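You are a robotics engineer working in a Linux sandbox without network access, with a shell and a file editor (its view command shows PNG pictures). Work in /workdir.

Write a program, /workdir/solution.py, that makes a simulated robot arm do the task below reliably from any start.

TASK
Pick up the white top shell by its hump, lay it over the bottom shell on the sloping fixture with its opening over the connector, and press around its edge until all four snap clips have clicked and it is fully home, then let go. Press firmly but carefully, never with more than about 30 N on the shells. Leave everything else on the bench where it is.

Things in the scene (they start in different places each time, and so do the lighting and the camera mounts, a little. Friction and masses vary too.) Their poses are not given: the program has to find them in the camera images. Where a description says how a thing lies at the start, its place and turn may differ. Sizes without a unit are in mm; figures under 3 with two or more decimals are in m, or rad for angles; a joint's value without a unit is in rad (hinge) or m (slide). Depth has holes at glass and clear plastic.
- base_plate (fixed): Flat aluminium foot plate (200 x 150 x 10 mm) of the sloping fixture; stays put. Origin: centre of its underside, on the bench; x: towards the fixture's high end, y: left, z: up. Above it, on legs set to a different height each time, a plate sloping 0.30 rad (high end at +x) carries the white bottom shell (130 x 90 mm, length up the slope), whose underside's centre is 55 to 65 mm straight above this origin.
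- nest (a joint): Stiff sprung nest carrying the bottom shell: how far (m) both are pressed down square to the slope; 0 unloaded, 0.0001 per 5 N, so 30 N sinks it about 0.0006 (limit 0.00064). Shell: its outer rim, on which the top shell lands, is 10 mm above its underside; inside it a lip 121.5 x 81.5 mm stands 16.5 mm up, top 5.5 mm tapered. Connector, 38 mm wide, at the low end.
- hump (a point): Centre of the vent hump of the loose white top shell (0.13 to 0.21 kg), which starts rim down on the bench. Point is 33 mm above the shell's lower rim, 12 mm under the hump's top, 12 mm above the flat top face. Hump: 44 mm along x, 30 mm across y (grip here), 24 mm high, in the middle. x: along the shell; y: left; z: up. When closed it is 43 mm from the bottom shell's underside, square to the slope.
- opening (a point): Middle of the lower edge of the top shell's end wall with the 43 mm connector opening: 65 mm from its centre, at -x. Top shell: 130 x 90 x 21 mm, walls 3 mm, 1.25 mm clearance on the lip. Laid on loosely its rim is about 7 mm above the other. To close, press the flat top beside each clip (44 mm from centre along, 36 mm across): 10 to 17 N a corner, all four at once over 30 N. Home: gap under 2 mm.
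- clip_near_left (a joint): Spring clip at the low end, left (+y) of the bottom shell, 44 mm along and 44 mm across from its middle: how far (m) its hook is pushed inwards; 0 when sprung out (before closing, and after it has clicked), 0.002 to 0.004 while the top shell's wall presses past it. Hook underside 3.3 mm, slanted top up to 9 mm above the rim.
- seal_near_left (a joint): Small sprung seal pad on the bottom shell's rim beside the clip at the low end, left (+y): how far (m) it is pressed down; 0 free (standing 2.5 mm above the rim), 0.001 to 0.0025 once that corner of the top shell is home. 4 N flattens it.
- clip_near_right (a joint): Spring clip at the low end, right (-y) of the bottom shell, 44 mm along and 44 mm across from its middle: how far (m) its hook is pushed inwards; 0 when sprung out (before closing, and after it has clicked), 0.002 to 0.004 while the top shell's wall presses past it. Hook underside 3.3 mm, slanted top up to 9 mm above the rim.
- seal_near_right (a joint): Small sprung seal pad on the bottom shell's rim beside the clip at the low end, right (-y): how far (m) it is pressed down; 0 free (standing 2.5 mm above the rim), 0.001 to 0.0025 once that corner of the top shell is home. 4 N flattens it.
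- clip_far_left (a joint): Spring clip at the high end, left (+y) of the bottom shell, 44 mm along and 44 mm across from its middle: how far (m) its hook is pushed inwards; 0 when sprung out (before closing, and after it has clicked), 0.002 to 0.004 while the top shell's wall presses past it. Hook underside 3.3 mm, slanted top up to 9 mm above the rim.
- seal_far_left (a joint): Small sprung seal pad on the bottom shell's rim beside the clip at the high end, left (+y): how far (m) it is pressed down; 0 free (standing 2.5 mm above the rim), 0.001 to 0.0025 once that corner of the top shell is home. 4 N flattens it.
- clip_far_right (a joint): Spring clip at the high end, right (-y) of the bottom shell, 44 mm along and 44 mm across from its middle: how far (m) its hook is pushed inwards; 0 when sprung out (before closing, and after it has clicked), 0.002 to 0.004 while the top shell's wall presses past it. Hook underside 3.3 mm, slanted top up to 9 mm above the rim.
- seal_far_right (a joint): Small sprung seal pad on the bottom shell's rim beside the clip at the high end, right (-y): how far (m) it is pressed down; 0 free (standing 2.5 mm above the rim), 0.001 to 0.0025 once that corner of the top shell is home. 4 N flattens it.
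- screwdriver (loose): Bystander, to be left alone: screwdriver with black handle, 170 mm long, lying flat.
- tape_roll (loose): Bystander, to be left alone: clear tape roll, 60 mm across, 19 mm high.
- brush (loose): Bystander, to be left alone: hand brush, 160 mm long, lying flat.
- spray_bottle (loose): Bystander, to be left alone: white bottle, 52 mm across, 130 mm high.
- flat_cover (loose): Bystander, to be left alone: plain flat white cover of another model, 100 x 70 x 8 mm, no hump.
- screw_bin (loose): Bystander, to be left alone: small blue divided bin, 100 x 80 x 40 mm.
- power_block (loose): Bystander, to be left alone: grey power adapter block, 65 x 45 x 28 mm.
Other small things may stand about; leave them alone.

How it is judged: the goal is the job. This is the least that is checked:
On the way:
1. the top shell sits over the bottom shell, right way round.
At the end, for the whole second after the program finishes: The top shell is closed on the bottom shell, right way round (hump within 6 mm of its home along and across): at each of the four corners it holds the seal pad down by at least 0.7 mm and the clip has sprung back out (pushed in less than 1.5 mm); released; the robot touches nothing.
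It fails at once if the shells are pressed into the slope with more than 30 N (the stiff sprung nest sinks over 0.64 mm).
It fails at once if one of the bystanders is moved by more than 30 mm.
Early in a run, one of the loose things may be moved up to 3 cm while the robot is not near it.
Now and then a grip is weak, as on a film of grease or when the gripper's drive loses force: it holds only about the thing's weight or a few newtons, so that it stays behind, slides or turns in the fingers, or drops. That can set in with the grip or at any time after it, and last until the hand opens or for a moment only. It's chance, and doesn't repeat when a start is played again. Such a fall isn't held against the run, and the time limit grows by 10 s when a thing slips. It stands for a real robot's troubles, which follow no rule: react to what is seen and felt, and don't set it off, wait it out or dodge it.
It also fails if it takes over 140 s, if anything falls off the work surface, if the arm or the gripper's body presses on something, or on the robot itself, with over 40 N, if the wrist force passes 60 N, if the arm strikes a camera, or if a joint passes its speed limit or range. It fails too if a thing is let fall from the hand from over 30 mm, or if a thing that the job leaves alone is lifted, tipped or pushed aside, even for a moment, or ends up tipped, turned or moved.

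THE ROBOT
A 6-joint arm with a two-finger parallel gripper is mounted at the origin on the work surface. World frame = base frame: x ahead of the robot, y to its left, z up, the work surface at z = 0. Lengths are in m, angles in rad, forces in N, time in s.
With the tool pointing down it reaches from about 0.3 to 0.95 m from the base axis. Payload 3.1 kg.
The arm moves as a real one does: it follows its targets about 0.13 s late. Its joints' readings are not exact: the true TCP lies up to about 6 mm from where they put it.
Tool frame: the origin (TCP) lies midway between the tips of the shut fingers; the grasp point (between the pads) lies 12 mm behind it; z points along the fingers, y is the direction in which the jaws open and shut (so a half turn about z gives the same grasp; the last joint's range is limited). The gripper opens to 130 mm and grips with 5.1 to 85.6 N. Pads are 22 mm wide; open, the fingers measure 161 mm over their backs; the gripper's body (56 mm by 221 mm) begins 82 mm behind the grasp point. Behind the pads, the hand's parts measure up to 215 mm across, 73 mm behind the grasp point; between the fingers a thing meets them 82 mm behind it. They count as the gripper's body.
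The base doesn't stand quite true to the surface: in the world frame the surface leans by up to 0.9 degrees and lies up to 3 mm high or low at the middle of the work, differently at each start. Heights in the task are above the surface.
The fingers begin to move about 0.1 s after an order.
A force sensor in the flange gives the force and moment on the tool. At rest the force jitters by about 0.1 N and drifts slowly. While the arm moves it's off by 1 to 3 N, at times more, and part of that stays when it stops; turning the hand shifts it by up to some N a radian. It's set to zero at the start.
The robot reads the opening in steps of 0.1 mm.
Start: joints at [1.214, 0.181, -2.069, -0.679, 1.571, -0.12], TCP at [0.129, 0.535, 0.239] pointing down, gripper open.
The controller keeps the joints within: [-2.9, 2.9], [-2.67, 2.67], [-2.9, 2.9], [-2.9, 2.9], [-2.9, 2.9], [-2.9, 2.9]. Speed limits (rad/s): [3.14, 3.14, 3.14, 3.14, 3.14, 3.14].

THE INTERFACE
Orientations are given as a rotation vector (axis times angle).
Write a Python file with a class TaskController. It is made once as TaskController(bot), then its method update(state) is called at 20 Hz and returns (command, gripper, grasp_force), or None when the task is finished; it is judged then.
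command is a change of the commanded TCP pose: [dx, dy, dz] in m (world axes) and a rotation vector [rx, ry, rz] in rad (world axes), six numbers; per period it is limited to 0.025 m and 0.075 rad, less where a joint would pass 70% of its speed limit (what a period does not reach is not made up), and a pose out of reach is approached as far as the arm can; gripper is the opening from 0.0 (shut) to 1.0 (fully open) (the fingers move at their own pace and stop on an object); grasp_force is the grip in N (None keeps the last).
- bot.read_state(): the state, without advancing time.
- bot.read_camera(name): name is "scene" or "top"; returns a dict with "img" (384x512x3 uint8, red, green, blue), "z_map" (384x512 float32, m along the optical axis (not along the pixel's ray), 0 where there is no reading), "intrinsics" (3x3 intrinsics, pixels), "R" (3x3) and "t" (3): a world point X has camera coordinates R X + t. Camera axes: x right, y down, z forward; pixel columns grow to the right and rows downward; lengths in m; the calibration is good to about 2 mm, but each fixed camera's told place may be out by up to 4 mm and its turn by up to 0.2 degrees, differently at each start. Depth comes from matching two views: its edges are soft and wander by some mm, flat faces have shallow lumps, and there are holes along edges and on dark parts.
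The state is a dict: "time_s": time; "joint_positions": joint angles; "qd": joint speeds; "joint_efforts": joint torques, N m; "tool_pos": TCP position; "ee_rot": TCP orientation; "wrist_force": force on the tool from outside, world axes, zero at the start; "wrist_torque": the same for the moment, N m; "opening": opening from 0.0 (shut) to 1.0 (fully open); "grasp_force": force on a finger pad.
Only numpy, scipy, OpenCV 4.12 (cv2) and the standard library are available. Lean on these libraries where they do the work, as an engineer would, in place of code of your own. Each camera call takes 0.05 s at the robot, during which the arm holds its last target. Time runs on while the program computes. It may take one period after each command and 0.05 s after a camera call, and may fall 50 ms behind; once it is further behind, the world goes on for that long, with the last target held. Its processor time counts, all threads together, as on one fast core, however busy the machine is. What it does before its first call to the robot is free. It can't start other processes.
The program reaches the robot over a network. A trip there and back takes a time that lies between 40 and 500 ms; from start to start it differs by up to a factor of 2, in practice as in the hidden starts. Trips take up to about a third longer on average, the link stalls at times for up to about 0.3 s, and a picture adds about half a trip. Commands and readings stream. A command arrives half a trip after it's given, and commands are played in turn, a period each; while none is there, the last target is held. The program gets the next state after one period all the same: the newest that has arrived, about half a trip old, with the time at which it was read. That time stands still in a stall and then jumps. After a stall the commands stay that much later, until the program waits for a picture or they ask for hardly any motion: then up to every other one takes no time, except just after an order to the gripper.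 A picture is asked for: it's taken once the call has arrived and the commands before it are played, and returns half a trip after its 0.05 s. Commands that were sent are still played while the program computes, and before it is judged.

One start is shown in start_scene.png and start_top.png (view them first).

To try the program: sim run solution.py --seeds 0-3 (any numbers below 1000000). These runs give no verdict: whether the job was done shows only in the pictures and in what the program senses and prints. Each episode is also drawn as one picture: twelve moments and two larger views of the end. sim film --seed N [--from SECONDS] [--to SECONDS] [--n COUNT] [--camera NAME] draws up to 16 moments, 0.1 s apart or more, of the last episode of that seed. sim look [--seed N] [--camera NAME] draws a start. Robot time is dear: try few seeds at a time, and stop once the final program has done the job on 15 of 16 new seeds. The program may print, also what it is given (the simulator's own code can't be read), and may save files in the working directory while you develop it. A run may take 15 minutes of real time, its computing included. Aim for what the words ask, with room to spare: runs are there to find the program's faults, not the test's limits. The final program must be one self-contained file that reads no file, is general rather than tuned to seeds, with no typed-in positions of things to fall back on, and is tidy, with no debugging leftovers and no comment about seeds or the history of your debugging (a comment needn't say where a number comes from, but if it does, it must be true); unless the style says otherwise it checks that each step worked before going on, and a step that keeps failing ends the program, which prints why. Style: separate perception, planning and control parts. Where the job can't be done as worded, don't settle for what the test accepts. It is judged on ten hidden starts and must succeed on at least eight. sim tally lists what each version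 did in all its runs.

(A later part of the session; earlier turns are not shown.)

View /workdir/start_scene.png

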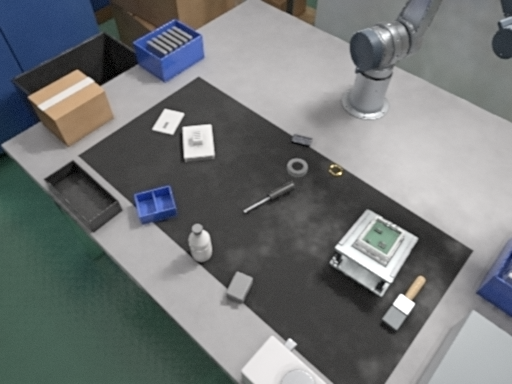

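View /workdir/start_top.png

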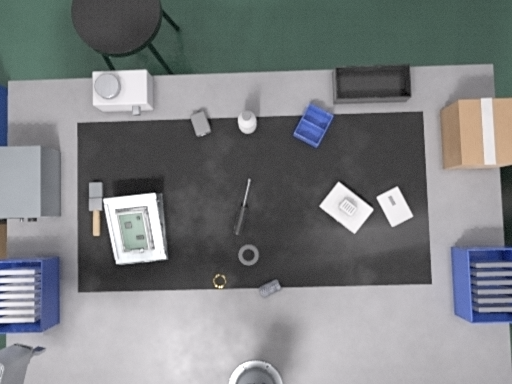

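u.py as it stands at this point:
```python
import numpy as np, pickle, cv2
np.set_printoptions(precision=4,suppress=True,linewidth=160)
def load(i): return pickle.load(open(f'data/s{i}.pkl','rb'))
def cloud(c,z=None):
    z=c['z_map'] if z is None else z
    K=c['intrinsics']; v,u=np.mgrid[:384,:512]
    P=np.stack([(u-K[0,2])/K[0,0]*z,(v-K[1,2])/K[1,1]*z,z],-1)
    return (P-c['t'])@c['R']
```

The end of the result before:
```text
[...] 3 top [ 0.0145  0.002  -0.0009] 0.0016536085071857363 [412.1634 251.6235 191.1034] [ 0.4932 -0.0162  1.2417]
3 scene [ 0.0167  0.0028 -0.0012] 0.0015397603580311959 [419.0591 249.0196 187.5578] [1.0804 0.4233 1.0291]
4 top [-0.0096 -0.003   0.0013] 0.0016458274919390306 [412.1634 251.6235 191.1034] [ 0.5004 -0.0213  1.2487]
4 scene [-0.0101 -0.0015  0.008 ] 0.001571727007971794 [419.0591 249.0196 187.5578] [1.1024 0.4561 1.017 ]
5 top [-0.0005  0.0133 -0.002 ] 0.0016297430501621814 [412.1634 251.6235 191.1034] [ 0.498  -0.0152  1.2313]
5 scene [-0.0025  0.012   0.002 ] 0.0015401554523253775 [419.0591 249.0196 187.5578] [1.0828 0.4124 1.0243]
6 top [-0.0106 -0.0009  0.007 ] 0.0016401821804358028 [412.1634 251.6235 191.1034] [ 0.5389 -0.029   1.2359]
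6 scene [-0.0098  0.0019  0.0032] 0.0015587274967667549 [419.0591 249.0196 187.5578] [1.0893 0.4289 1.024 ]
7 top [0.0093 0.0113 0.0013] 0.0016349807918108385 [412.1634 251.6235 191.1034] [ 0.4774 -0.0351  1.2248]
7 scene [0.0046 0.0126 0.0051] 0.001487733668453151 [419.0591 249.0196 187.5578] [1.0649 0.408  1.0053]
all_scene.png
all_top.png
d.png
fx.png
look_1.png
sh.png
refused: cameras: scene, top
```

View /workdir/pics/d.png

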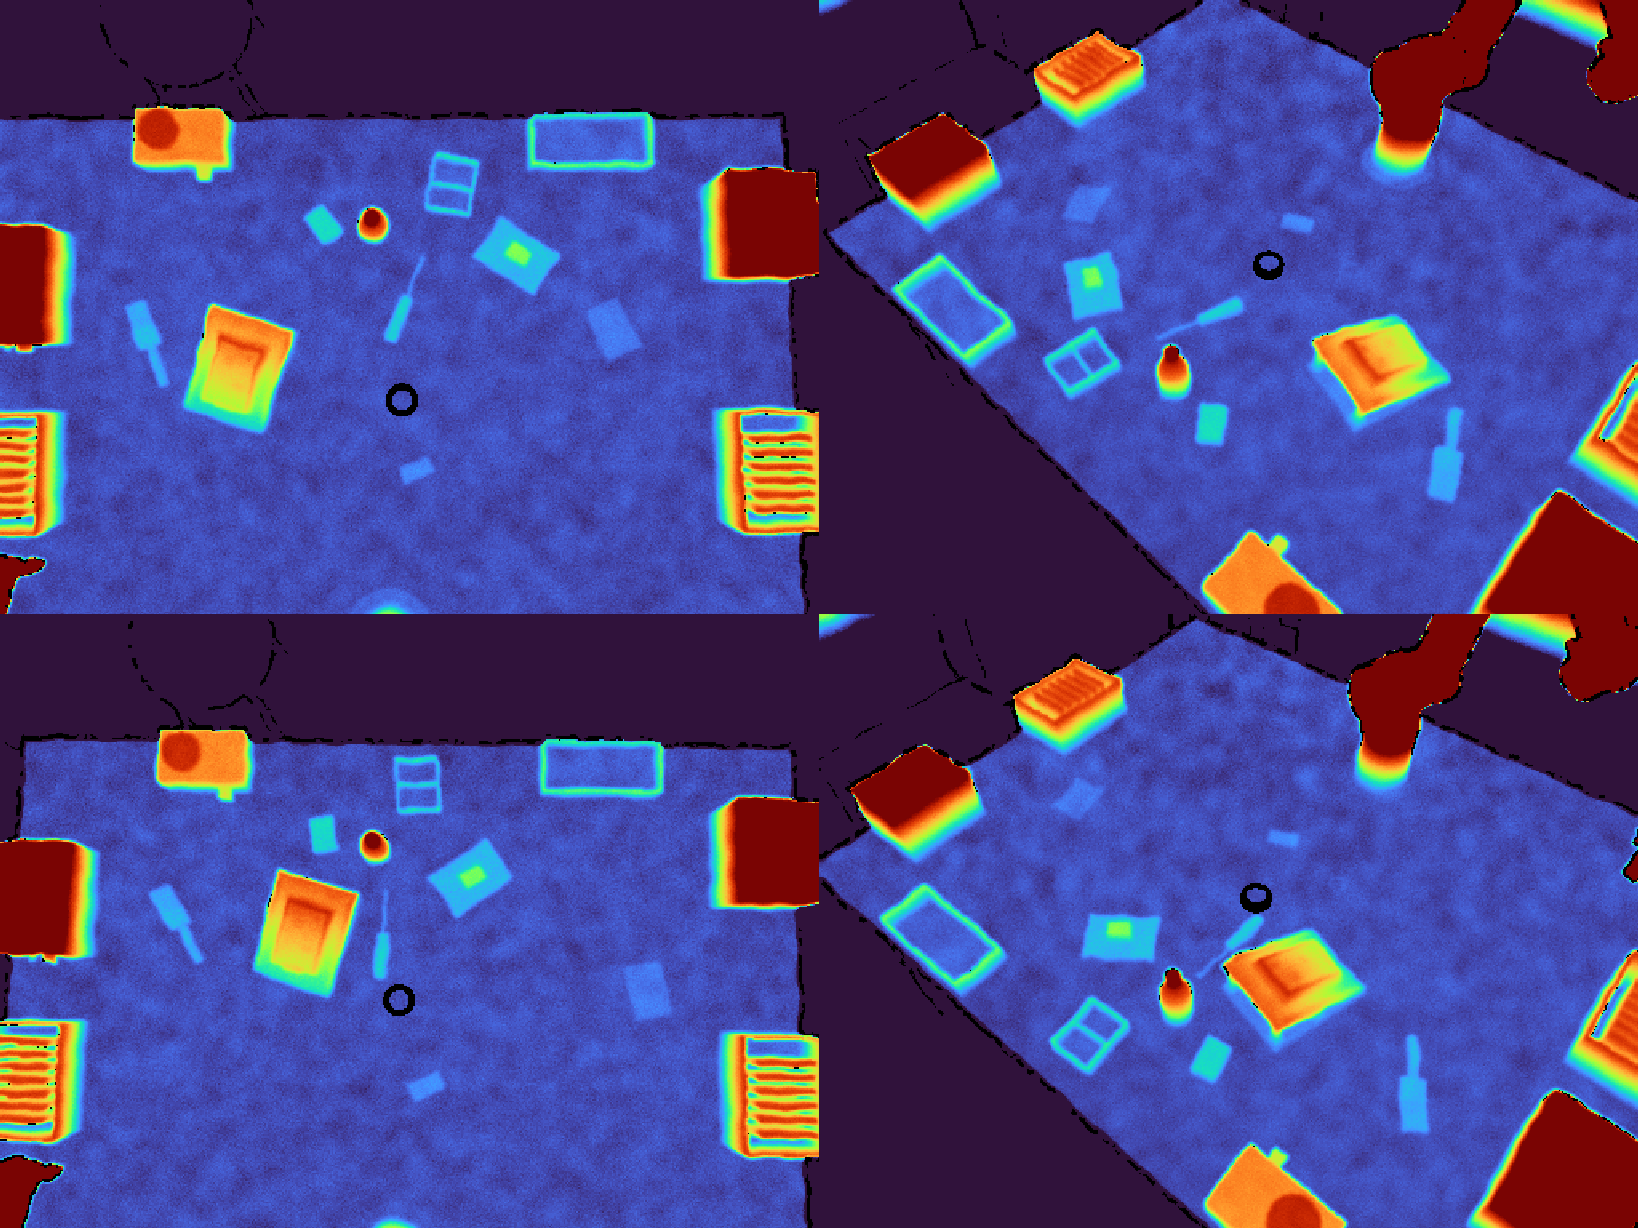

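```bash
cd /workdir; cat > z3.py <<'E'
from u import *
from scipy.spatial.transform import Rotation as Ro
from scipy import ndimage as ni
import warnings; warnings.simplefilter('ignore')
def view(fr):
    f=dict(fr[0]); z=np.nanmean([np.where(x['z_map']>0,x['z_map'],np.nan) for x in fr],0); P=cloud(f,z)
    m=(P[...,0]>.25)&(P[...,0]<.85)&(abs(P[...,1])<.5)&(abs(P[...,2])<.025)
    Q=P[m]; k=np.ones(len(Q),bool); A=np.c_[Q[:,0]-.55,Q[:,1],np.ones(len(Q))]
    for t in (.01,.006,.005,.005):
        w=np.linalg.lstsq(A[k],Q[k,2],rcond=None)[0]; r=Q[:,2]-A@w; k=abs(r)<t
    L=Ro.from_rotvec([w[1],-w[0],0]).as_matrix(); o=np.array([.55,0,w[2]])-L@[.55,0,0]
    f['t']=f['R']@o+f['t']; f['R']=f['R']@L; f['P']=cloud(f,z); f['img']=np.mean([x['img'] for x in fr],0).astype(np.float32); return f
def proj(f,X):
    p=(X@f['R'].T+f['t'])@f['intrinsics'].T; return (p[...,:2]/p[...,2:]).astype(np.float32)
def coarse(f):
    P=f['P']; im=f['img']; g=(im[...,1]-im[...,0]>15)&(P[...,2]>.04)&(P[...,2]<.11)
    l,n=ni.label(g); g=l==np.argmax(np.bincount(l.ravel())[1:])+1
    c=P[g].mean(0); l,n=ni.label(P[...,2]>.02); m=l==np.bincount(l[g]).argmax()
    (cx,cy),(a,b),ang=cv2.minAreaRect(P[g][:,:2].astype(np.float32)); yaw=np.radians(ang+(90 if a<b else 0)); yaw=(yaw+np.pi/2)%np.pi-np.pi/2
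    R=Ro.from_euler('ZY',[yaw,-.3]).as_matrix(); L=(P[m]-c)@R
    k=(abs(L[:,0])<.09)&(abs(L[:,1])<.06)&((abs(L[:,0])>.074)|(abs(L[:,1])>.053)); dz=np.median(L[k,2]); 
    return R,c+R[:,2]*dz,dz
if __name__=='__main__':
  ims=[];LL=[]
  for i in range(8):
    f=view(load(i)['top']); R,c,dz=coarse(f); print(c,dz)
    x,y=np.mgrid[.11:-.11:-.0004,.09:-.09:-.0004]; uv=proj(f,np.stack([x,y,0*x],-1)@R.T+c)
    ims.append(cv2.remap(f['img'],uv,None,cv2.INTER_CUBIC)[...,::-1].clip(0,255))
    L=((f['P']-c)@R).reshape(-1,3); LL.append(L[(abs(L[:,0])<.12)&(abs(L[:,1])<.1)])
  cv2.imwrite('pics/r.png',np.vstack([np.hstack(ims[:4]),np.hstack(ims[4:])]))
  L=np.vstack(LL)*1000
  print([(x,round(np.median(L[(abs(L[:,0]-x)<1.5)&(abs(L[:,1])<12),2]),1).item()) for x in range(-105,106,3)])
  print([(x,round(np.median(L[(abs(L[:,1]-x)<1.5)&(abs(L[:,0])<12),2]),1).item()) for x in range(-81,82,3)])
E
python3 z3.py
```

View /workdir/pics/r.png

```text
[ 0.2935 -0.6353  0.0738] 0.004518865413987535
[ 0.2917 -0.6392  0.0681] -0.0016133502304989027
[ 0.3031 -0.5919  0.07  ] -0.0013749833228263494
[ 0.2785 -0.6101  0.0742] 0.001826029153663562
[ 0.2722 -0.609   0.0712] 0.00014980615399398718
[ 0.2831 -0.6529  0.0868] 0.015611216019098057
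[ 0.2845 -0.6582  0.0808] 0.009322571780277067
[ 0.2804 -0.6077  0.0726] 0.0014438010866566781
[(-105, -23.2), (-102, -26.6), (-99, -26.2), (-96, -18.9), (-93, -14.4), (-90, 0.4), (-87, 14.7), (-84, 26.1), (-81, 16.6), (-78, 23.5), (-75, 7.7), (-72, 0.2), (-69, -2.5), (-66, -1.9), (-63, 3.3), (-60, 9.0), (-57, 1.1), (-54, -1.1), (-51, 8.3), (-48, 16.6), (-45, 18.2), (-42, 15.9), (-39, 16.4), (-36, 6.9), (-33, 8.2), (-30, 0.8), (-27, -1.6), (-24, 7.1), (-21, 10.5), (-18, 9.2), (-15, 0.1), (-12, -1.6), (-9, -11.6), (-6, -8.0), (-3, -0.9), (0, -4.1), (3, -11.3), (6, -13.7), (9, -35.5), (12, -36.7), (15, -32.0), (18, -26.7), (21, -8.1), (24, -28.9), (27, -29.9), (30, -42.1), (33, -44.8), (36, -33.1), (39, -37.8), (42, -19.3), (45, -17.9), (48, -35.3), (51, -54.0), (54, -85.9), (57, -86.0), (60, -71.4), (63, -59.4), (66, -45.0), (69, -33.0), (72, -83.5), (75, -95.3), (78, -96.1), (81, -94.7), (84, -100.0), (87, -102.0), (90, -102.7), (93, -102.4), (96, -104.3), (99, -104.5), (102, -106.2), (105, -106.8)]
[(-81, -3.0), (-78, -8.1), (-75, -7.3), (-72, -2.2), (-69, -3.1), (-66, -4.2), (-63, -0.1), (-60, 0.5), (-57, 6.9), (-54, 3.0), (-51, -0.8), (-48, -9.4), (-45, 0.2), (-42, 2.6), (-39, 6.6), (-36, 2.2), (-33, 6.3), (-30, 4.1), (-27, 3.1), (-24, 4.3), (-21, 2.2), (-18, 2.4), (-15, 6.0), (-12, 5.3), (-9, -1.8), (-6, -1.1), (-3, 2.2), (0, -5.2), (3, -20.7), (6, -38.1), (9, -35.1), (12, -38.1), (15, -26.5), (18, -21.4), (21, -15.2), (24, -7.9), (27, -6.3), (30, -11.4), (33, -37.0), (36, -34.1), (39, -72.3), (42, -72.1), (45, -71.0), (48, -38.3), (51, -74.0), (54, -6.8), (57, -72.6), (60, -63.4), (63, -54.1), (66, -56.1), (69, -72.2), (72, -77.1), (75, -76.8), (78, -77.7), (81, -76.9)]
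[ WARN:0@0.723] global loadsave.cpp:1063 imwrite_ Unsupported depth image for selected encoder is fallbacked to CV_8U.
```

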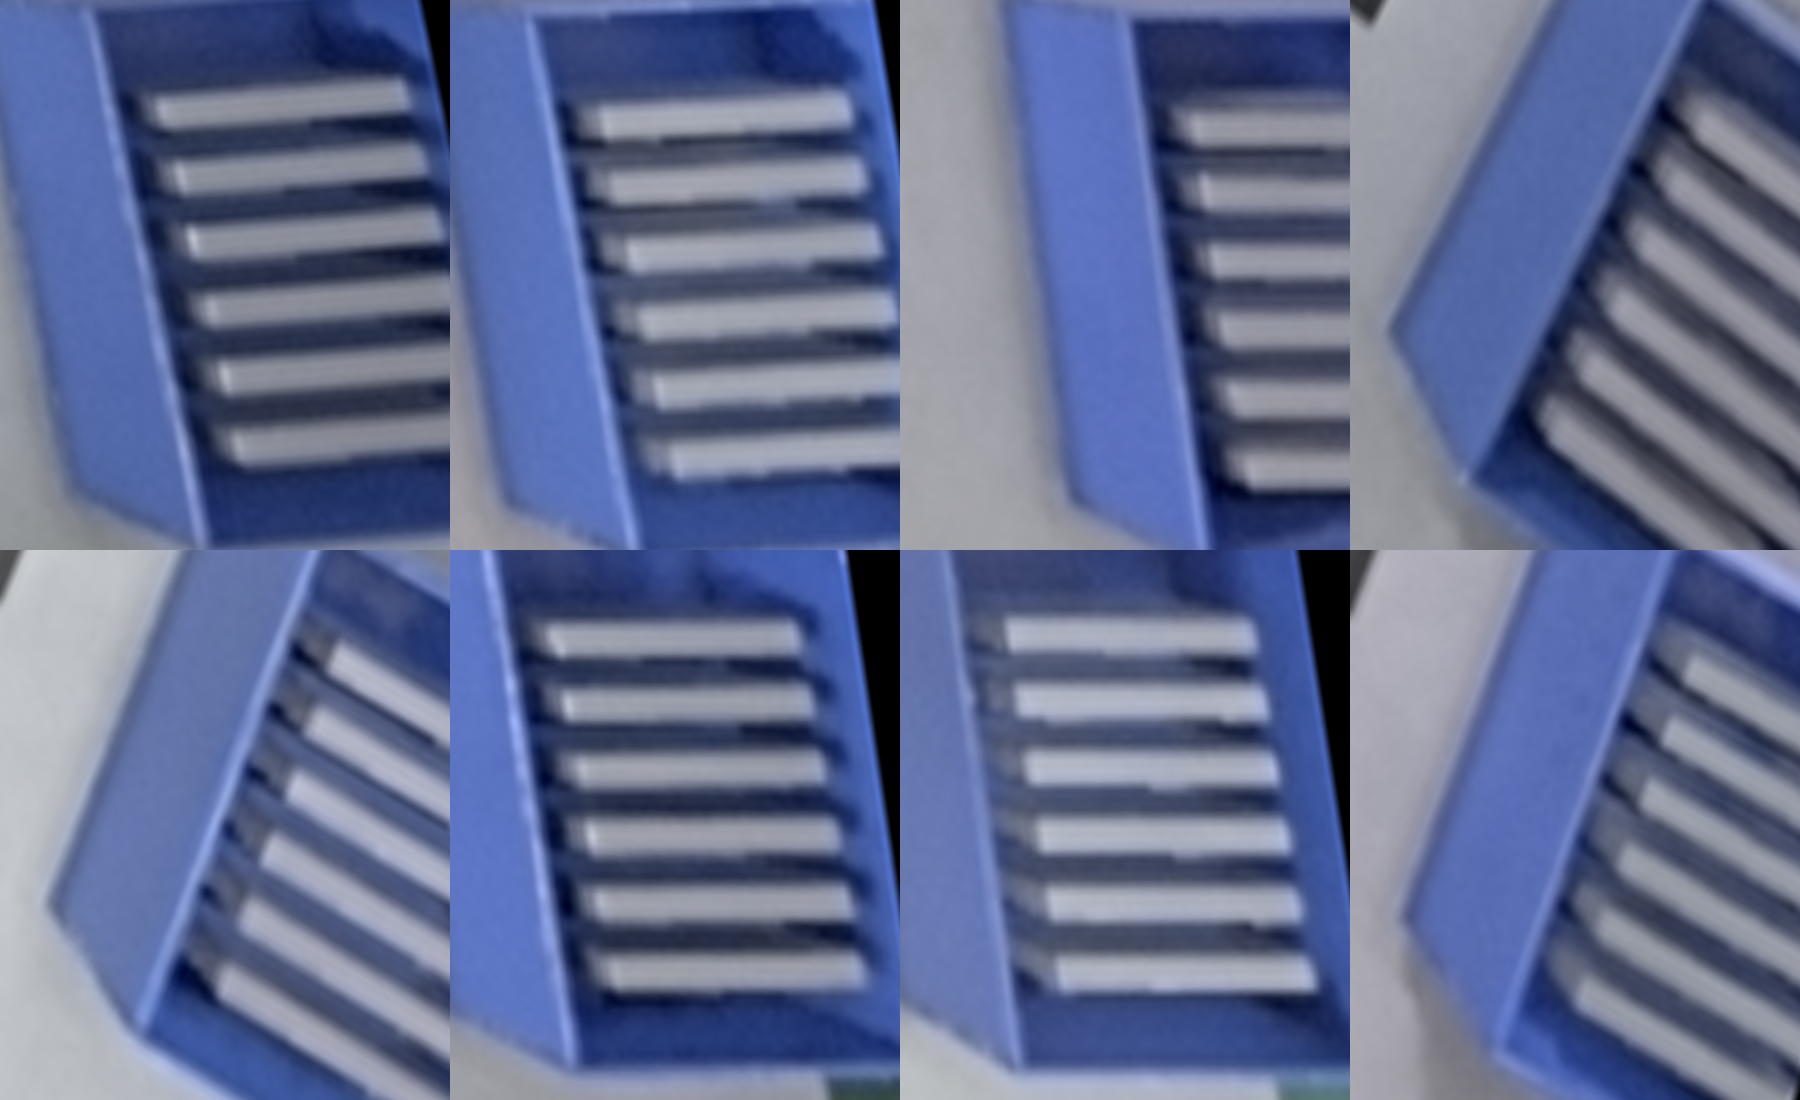

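```bash
cd /workdir; sed -i 's/im\[...,1\]-im\[...,0\]>15/im[...,1]-np.maximum(im[...,0],im[...,2])>10/' z3.py; python3 z3.py
```

View /workdir/pics/r.png

```text
[0.4594 0.2758 0.0507] -0.013529355108215372
[ 0.619  -0.168   0.0601] -0.014689252144186182
[0.4324 0.2401 0.055 ] -0.015215647661482042
[ 0.5216 -0.3047  0.0594] -0.01455410421872847
[0.5636 0.1751 0.0596] -0.014973088733424756
[ 0.6053 -0.254   0.0573] -0.014800989812731195
[0.5317 0.2162 0.0613] -0.011653229167422258
[ 0.5374 -0.0849  0.0557] -0.013726708512428092
[(-105, -16.0), (-102, -14.0), (-99, -7.5), (-96, -4.7), (-93, -2.1), (-90, -1.7), (-87, -0.8), (-84, -0.3), (-81, -0.3), (-78, -0.6), (-75, 1.2), (-72, 2.7), (-69, 5.4), (-66, 10.3), (-63, 14.1), (-60, 19.5), (-57, 20.1), (-54, 18.6), (-51, 16.3), (-48, 15.0), (-45, 14.3), (-42, 14.4), (-39, 14.3), (-36, 14.5), (-33, 14.4), (-30, 14.5), (-27, 14.7), (-24, 14.5), (-21, 14.6), (-18, 14.8), (-15, 14.6), (-12, 14.3), (-9, 14.4), (-6, 13.7), (-3, 13.9), (0, 13.9), (3, 14.3), (6, 14.0), (9, 13.7), (12, 14.3), (15, 14.3), (18, 14.3), (21, 14.3), (24, 14.6), (27, 14.7), (30, 14.0), (33, 13.8), (36, 14.3), (39, 14.4), (42, 14.2), (45, 14.5), (48, 14.7), (51, 15.3), (54, 16.6), (57, 19.8), (60, 17.8), (63, 12.7), (66, 7.7), (69, 5.4), (72, 1.3), (75, 0.9), (78, 0.5), (81, -0.3), (84, -1.0), (87, -1.7), (90, -10.0), (93, -25.1), (96, -18.7), (99, -33.3), (102, -84.0), (105, -88.5)]
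[(-81, -54.2), (-78, -52.1), (-75, -24.9), (-72, -7.5), (-69, 1.4), (-66, 3.5), (-63, 1.7), (-60, 0.7), (-57, -0.3), (-54, -0.5), (-51, -0.0), (-48, 1.7), (-45, 5.1), (-42, 12.3), (-39, 17.2), (-36, 17.4), (-33, 14.9), (-30, 14.6), (-27, 14.3), (-24, 14.7), (-21, 14.4), (-18, 14.2), (-15, 14.4), (-12, 14.1), (-9, 14.0), (-6, 13.9), (-3, 14.2), (0, 13.5), (3, 13.9), (6, 14.0), (9, 14.5), (12, 14.2), (15, 14.9), (18, 15.1), (21, 14.8), (24, 15.1), (27, 14.6), (30, 15.4), (33, 14.9), (36, 17.4), (39, 19.2), (42, 15.5), (45, 9.2), (48, 3.6), (51, 0.8), (54, -0.3), (57, -0.6), (60, 0.8), (63, 2.8), (66, 3.3), (69, 4.6), (72, 2.5), (75, -17.3), (78, -54.6), (81, -57.7)]
[ WARN:0@0.646] global loadsave.cpp:1063 imwrite_ Unsupported depth image for selected encoder is fallbacked to CV_8U.
```

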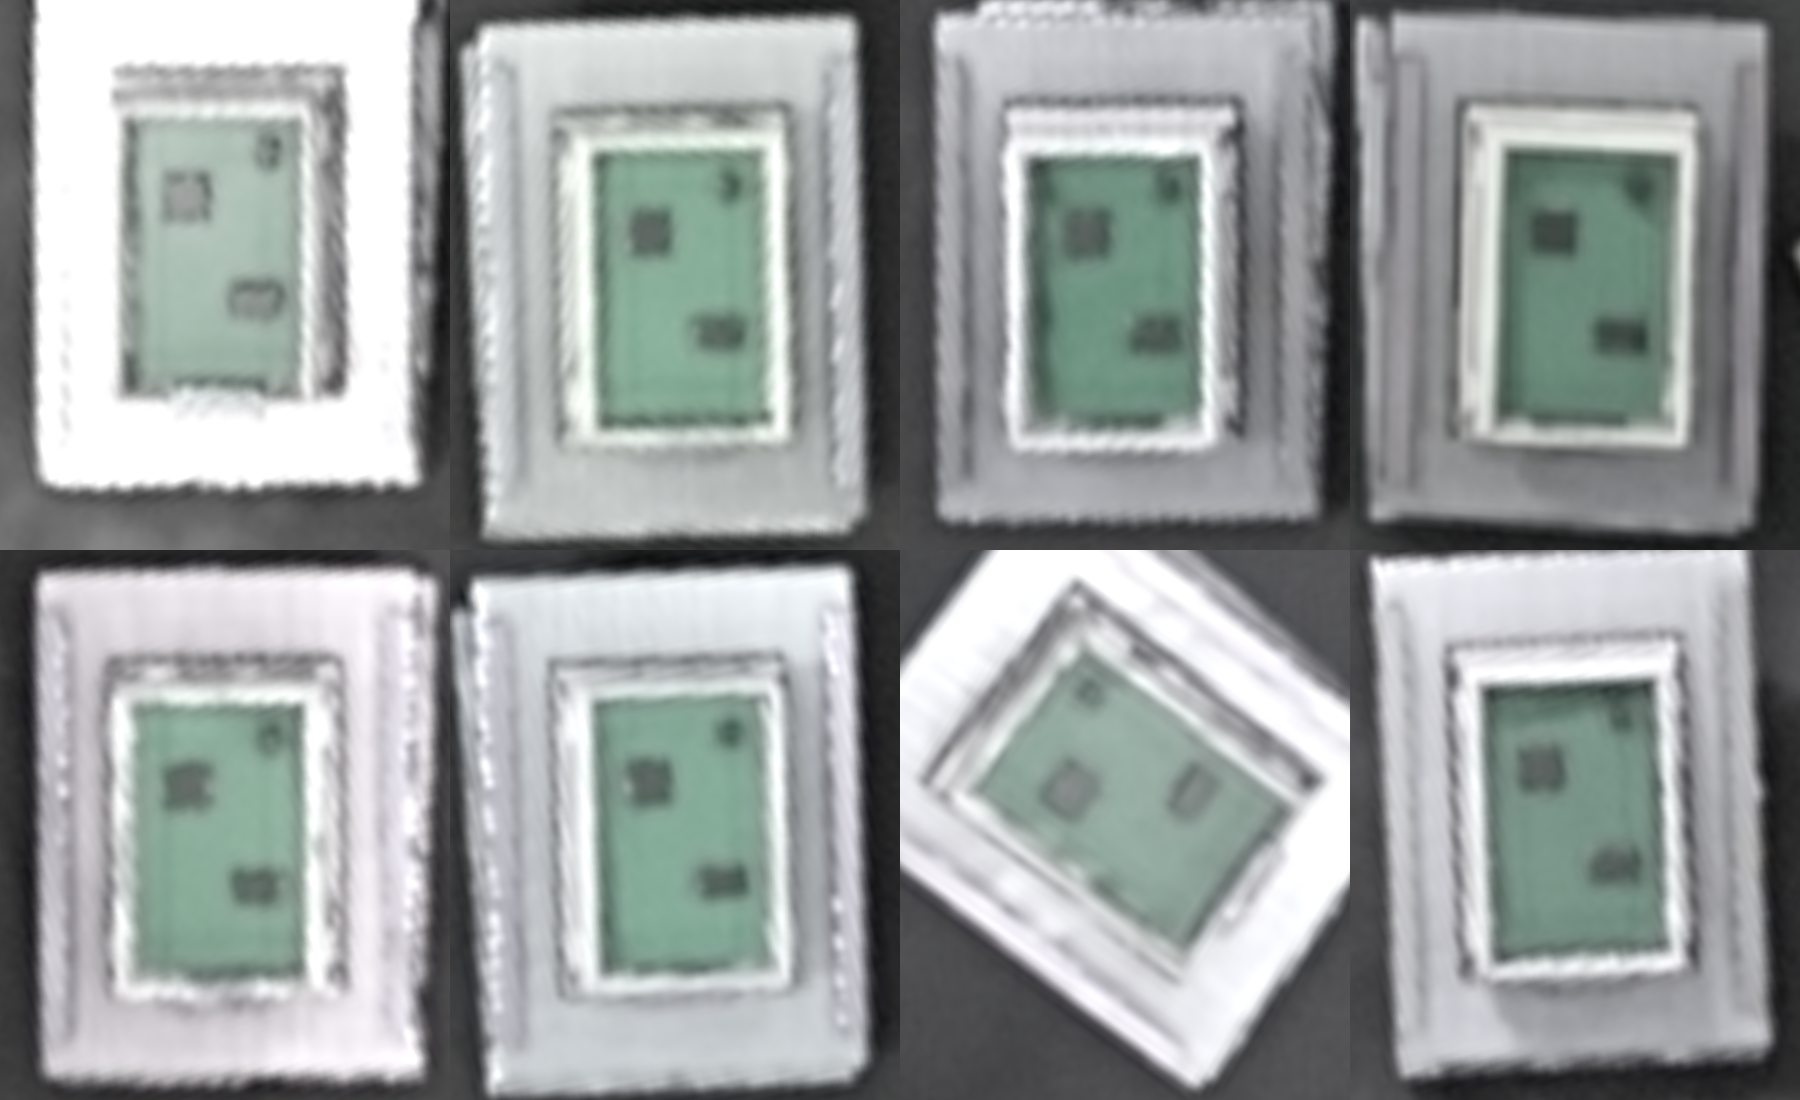

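```bash
cd /workdir; cat > z4.py <<'E'
from z3 import *
from scipy.optimize import least_squares
import itertools
def sil(f,R,c,h,step=.004):
    eye=R.T@(-f['R'].T@f['t']-c); out=[]
    for a in range(3):
        b,d=(a+1)%3,(a+2)%3
        for sb,sd in itertools.product((-1,1),repeat=2):
            if (sb*eye[b]>h[b])!=(sd*eye[d]>h[d]) and h[a]>.008:
                s=np.arange(-h[a]+.006,h[a]-.0059,step)/h[a]; U=np.zeros((len(s),3)); U[:,a]=s;U[:,b]=sb;U[:,d]=sd
                out.append(np.c_[U,np.tile(np.eye(3)[a],(len(s),1))])
    o=np.vstack(out); return o[:,:3],o[:,3:]
CO=np.array(list(itertools.product((-1,1),repeat=3)))
def edges(f,box,others,rng,img=None,UD=None,thr=12):
    R,c,h=box; U,D=sil(f,*box) if UD is None else UD; X=(U*h)@R.T+c; p=proj(f,X); t=proj(f,X+D@R.T*.01)-p; n=np.c_[t[:,1],-t[:,0]]; n/=np.linalg.norm(n,axis=1)[:,None]
    n*=np.sign(((p-proj(f,c))*n).sum(1))[:,None]
    s=np.arange(-rng-1,rng+1.01,.125); uv=(p[:,None]+n[:,None]*s[:,None]).astype(np.float32)
    g=f['img'].mean(-1) if img is None else img
    pr=cv2.remap(g,uv,None,cv2.INTER_CUBIC); gr=pr[:,:-12]-pr[:,12:]; gr=ni.gaussian_filter1d(gr,3,axis=1); k=gr.argmax(1); off=s[6:-6][k]; ok=(gr.max(1)>thr)&(k>0)&(k<gr.shape[1]-1)
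    for R2,c2,h2 in others:
        H=cv2.convexHull(proj(f,(CO*h2)@R2.T+c2)); ok&=np.array([cv2.pointPolygonTest(H,tuple(map(float,q)),True)<-1 for q in p])
    return U[ok],n[ok],(p+n*off[:,None])[ok]
def pj(f,X):
    p=(X@f['R'].T+f['t'])@f['intrinsics'].T; return p[...,:2]/p[...,2:]
def boxes(p,g):
    R=Ro.from_euler('ZY',[p[3],-.3]).as_matrix(); Z=Ro.from_euler('Z',p[3]).as_matrix()
    return [(R,p[:3]-R[:,2]*g[2],g[:3]),(Z,np.array([p[0],p[1],.005])+Z[:,0]*g[3],np.array([.1,.075,.005]))]
if __name__=='__main__':
  V=[];P=[]
  for i in range(8):
    d=load(i)
    for cam in('top','scene'):
        f=view(d[cam]); V.append(f)
        if cam=='top':
            R,c,_=coarse(f); yaw=np.arctan2(R[1,0],R[0,0]) if i!=6 else -.05
            if i==0:c=c+[.012,0,.004]
        P.append(np.r_[c,yaw])
  P=np.array(P); g=np.array([.1,.075,.003,0,0])
  for rng in (5,4,3,2,1.5,1.5):
    C=[]
    for f,p in zip(V,P):
        B=boxes(p,g); L=(f['P']-p[:3])@B[0][0]; k=(abs(L[...,0])<.088)&(abs(L[...,1])<.057)&((abs(L[...,0])>.075)|(abs(L[...,1])>.052))&(abs(L[...,2])<.008)
        C.append((edges(f,B[0],[B[1]],rng),edges(f,B[1],[B[0]],rng),f['P'][k]))
    def res(x):
        g=x[:5]; r=[]
        for f,p,c in zip(V,x[5:].reshape(-1,4),C):
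            B=boxes(p,g)
            for (R,cc,h),(U,n,q) in zip(B,c): r.append((((pj(f,(U*h)@R.T+cc)-q)*n).sum(1)+g[4]*1000)/.25)
            r.append((c[2]-p[:3])@B[0][0][:,2]/.004)
        return np.concatenate(r)
    s=least_squares(res,np.r_[g,P.ravel()],loss='soft_l1',x_scale=.001,max_nfev=15); g=s.x[:5];P=s.x[5:].reshape(-1,4); print(g*1000,np.median(abs(s.fun)))
  print(P); pickle.dump((V,P,g),open('data/fit.pkl','wb'))
  ims=[]
  for f,p in zip(V,P):
    R=boxes(p,g)[0][0]; im=f['img']; gr=im[...,1]-(im[...,0]+im[...,2])/2
    o=[]
    for a,sg,hh in ((0,1,.055),(0,-1,.055),(1,1,.035),(1,-1,.035)):
        s=np.arange(-.008,.008,.0001); t=np.linspace(-.025,.025,30); X=np.zeros((30,len(s),3)); X[...,a]=sg*(hh+s); X[...,1-a]=t[:,None]; X[...,2]=.0195
        uv=proj(f,X@R.T+p[:3]); eye=R.T@(-f['R'].T@f['t']-p[:3])
        pr=cv2.remap(gr,uv,None,cv2.INTER_CUBIC).mean(0); pl=cv2.remap(im.mean(-1),uv,None,cv2.INTER_CUBIC).mean(0)
        o+=[(hh+s[ni.gaussian_filter1d(pr,10,order=1).argmin()])*1e3,(hh+s[ni.gaussian_filter1d(pl,10,order=1).argmax()])*1e3,sg*eye[a]/eye[2]]
    print(np.round(o,2))
    x,y=np.mgrid[.11:-.11:-.0005,.09:-.09:-.0005]; uv=proj(f,np.stack([x,y,0*x+.0195],-1)@R.T+p[:3])
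    im=cv2.remap(f['img'],uv,None,cv2.INTER_CUBIC)[...,::-1].clip(0,255).astype(np.uint8).copy(); cv2.rectangle(im,(180-82,220-122),(180+82,220+122),(0,0,255)); ims.append(im)
  cv2.imwrite('pics/r.png',np.vstack([np.hstack(ims[i:i+4]) for i in range(0,16,4)]))
E
time python3 z4.py
```

View /workdir/pics/r.png

```text
[104.9043  79.2143   0.5046  -1.3226  -0.8528] 0.3560903102954298
[99.4387 76.0198  3.9264 -0.3253 -0.2384] 0.32952729067582043
[101.7525  77.665    2.1148  -1.1477  -0.4416] 0.33218101213143947
[99.2135 75.3359  3.2429 -1.6146 -0.0253] 0.31329465980301835
[99.5532 76.3202  3.1647 -1.3861 -0.1518] 0.32131098646703765
[100.0168  76.7485   3.0032  -1.292   -0.2112] 0.3278561768880176
[[ 0.4754  0.2698  0.0554 -0.3365]
 [ 0.4668  0.2672  0.0552 -0.3369]
 [ 0.6198 -0.166   0.0606  0.3136]
 [ 0.6223 -0.1724  0.061   0.3176]
 [ 0.4368  0.2381  0.0566 -0.2849]
 [ 0.4268  0.2411  0.0575 -0.2842]
 [ 0.5242 -0.3036  0.0599  0.0585]
 [ 0.5243 -0.3029  0.0583  0.073 ]
 [ 0.5648  0.1734  0.06   -0.2988]
 [ 0.5633  0.1745  0.0593 -0.2907]
 [ 0.6066 -0.2525  0.0576 -0.1519]
 [ 0.6087 -0.2549  0.0581 -0.1555]
 [ 0.5421  0.2016  0.063  -0.0821]
 [ 0.5447  0.2042  0.0639 -0.0897]
 [ 0.5466 -0.0845  0.0581 -0.1928]
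 [ 0.5438 -0.0832  0.0582 -0.1893]]
[51.9  52.7   0.43 52.3  54.6  -0.43 32.1  37.3  -0.25 34.3  34.3   0.25]
[49.7  49.1   1.   49.7  58.7  -1.   32.4  32.9   0.47 30.4  36.5  -0.47]
[52.6  52.7   0.24 54.   56.9  -0.24 35.4  33.8   0.17 36.6  35.   -0.17]
[49.4  48.7   1.22 49.6  59.3  -1.22 32.2  31.9   0.59 30.   36.2  -0.59]
[51.2  50.7   0.43 52.7  58.1  -0.43 32.1  37.   -0.19 33.2  32.9   0.19]
[49.5  48.9   1.12 49.6  59.   -1.12 35.3  32.8   0.51 29.7  29.8  -0.51]
[51.9  53.2   0.31 53.4  56.   -0.31 33.2  34.2   0.26 33.8  34.8  -0.26]
[49.2  48.9   1.2  49.7  57.5  -1.2  30.5  30.3   0.93 29.7  29.   -0.93]
[51.5  51.8   0.3  53.1  57.3  -0.3  33.4  33.8  -0.19 34.7  33.9   0.19]
[49.8  50.5   0.88 49.6  60.4  -0.88 34.6  33.6   0.53 29.9  36.3  -0.53]
[52.8  53.3   0.18 53.4  56.5  -0.18 35.1  34.1   0.2  32.6  35.4  -0.2 ]
[49.8  49.6   0.77 50.1  57.3  -0.77 30.4  30.9   0.92 29.4  28.9  -0.92]
[51.7  52.4   0.31 53.4  56.6  -0.31 33.7  37.3  -0.21 33.4  33.6   0.21]
[50.3  50.    1.01 49.4  60.5  -1.01 32.3  33.7   0.36 31.2  36.8  -0.36]
[50.5  52.2   0.25 53.3  56.2  -0.25 32.2  34.3   0.04 34.5  36.1  -0.04]
[49.4  49.7   0.88 49.4  56.7  -0.88 33.   32.6   0.77 29.4  35.2  -0.77]

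real	0m12.615s
user	0m39.415s
sys	0m0.480s
```

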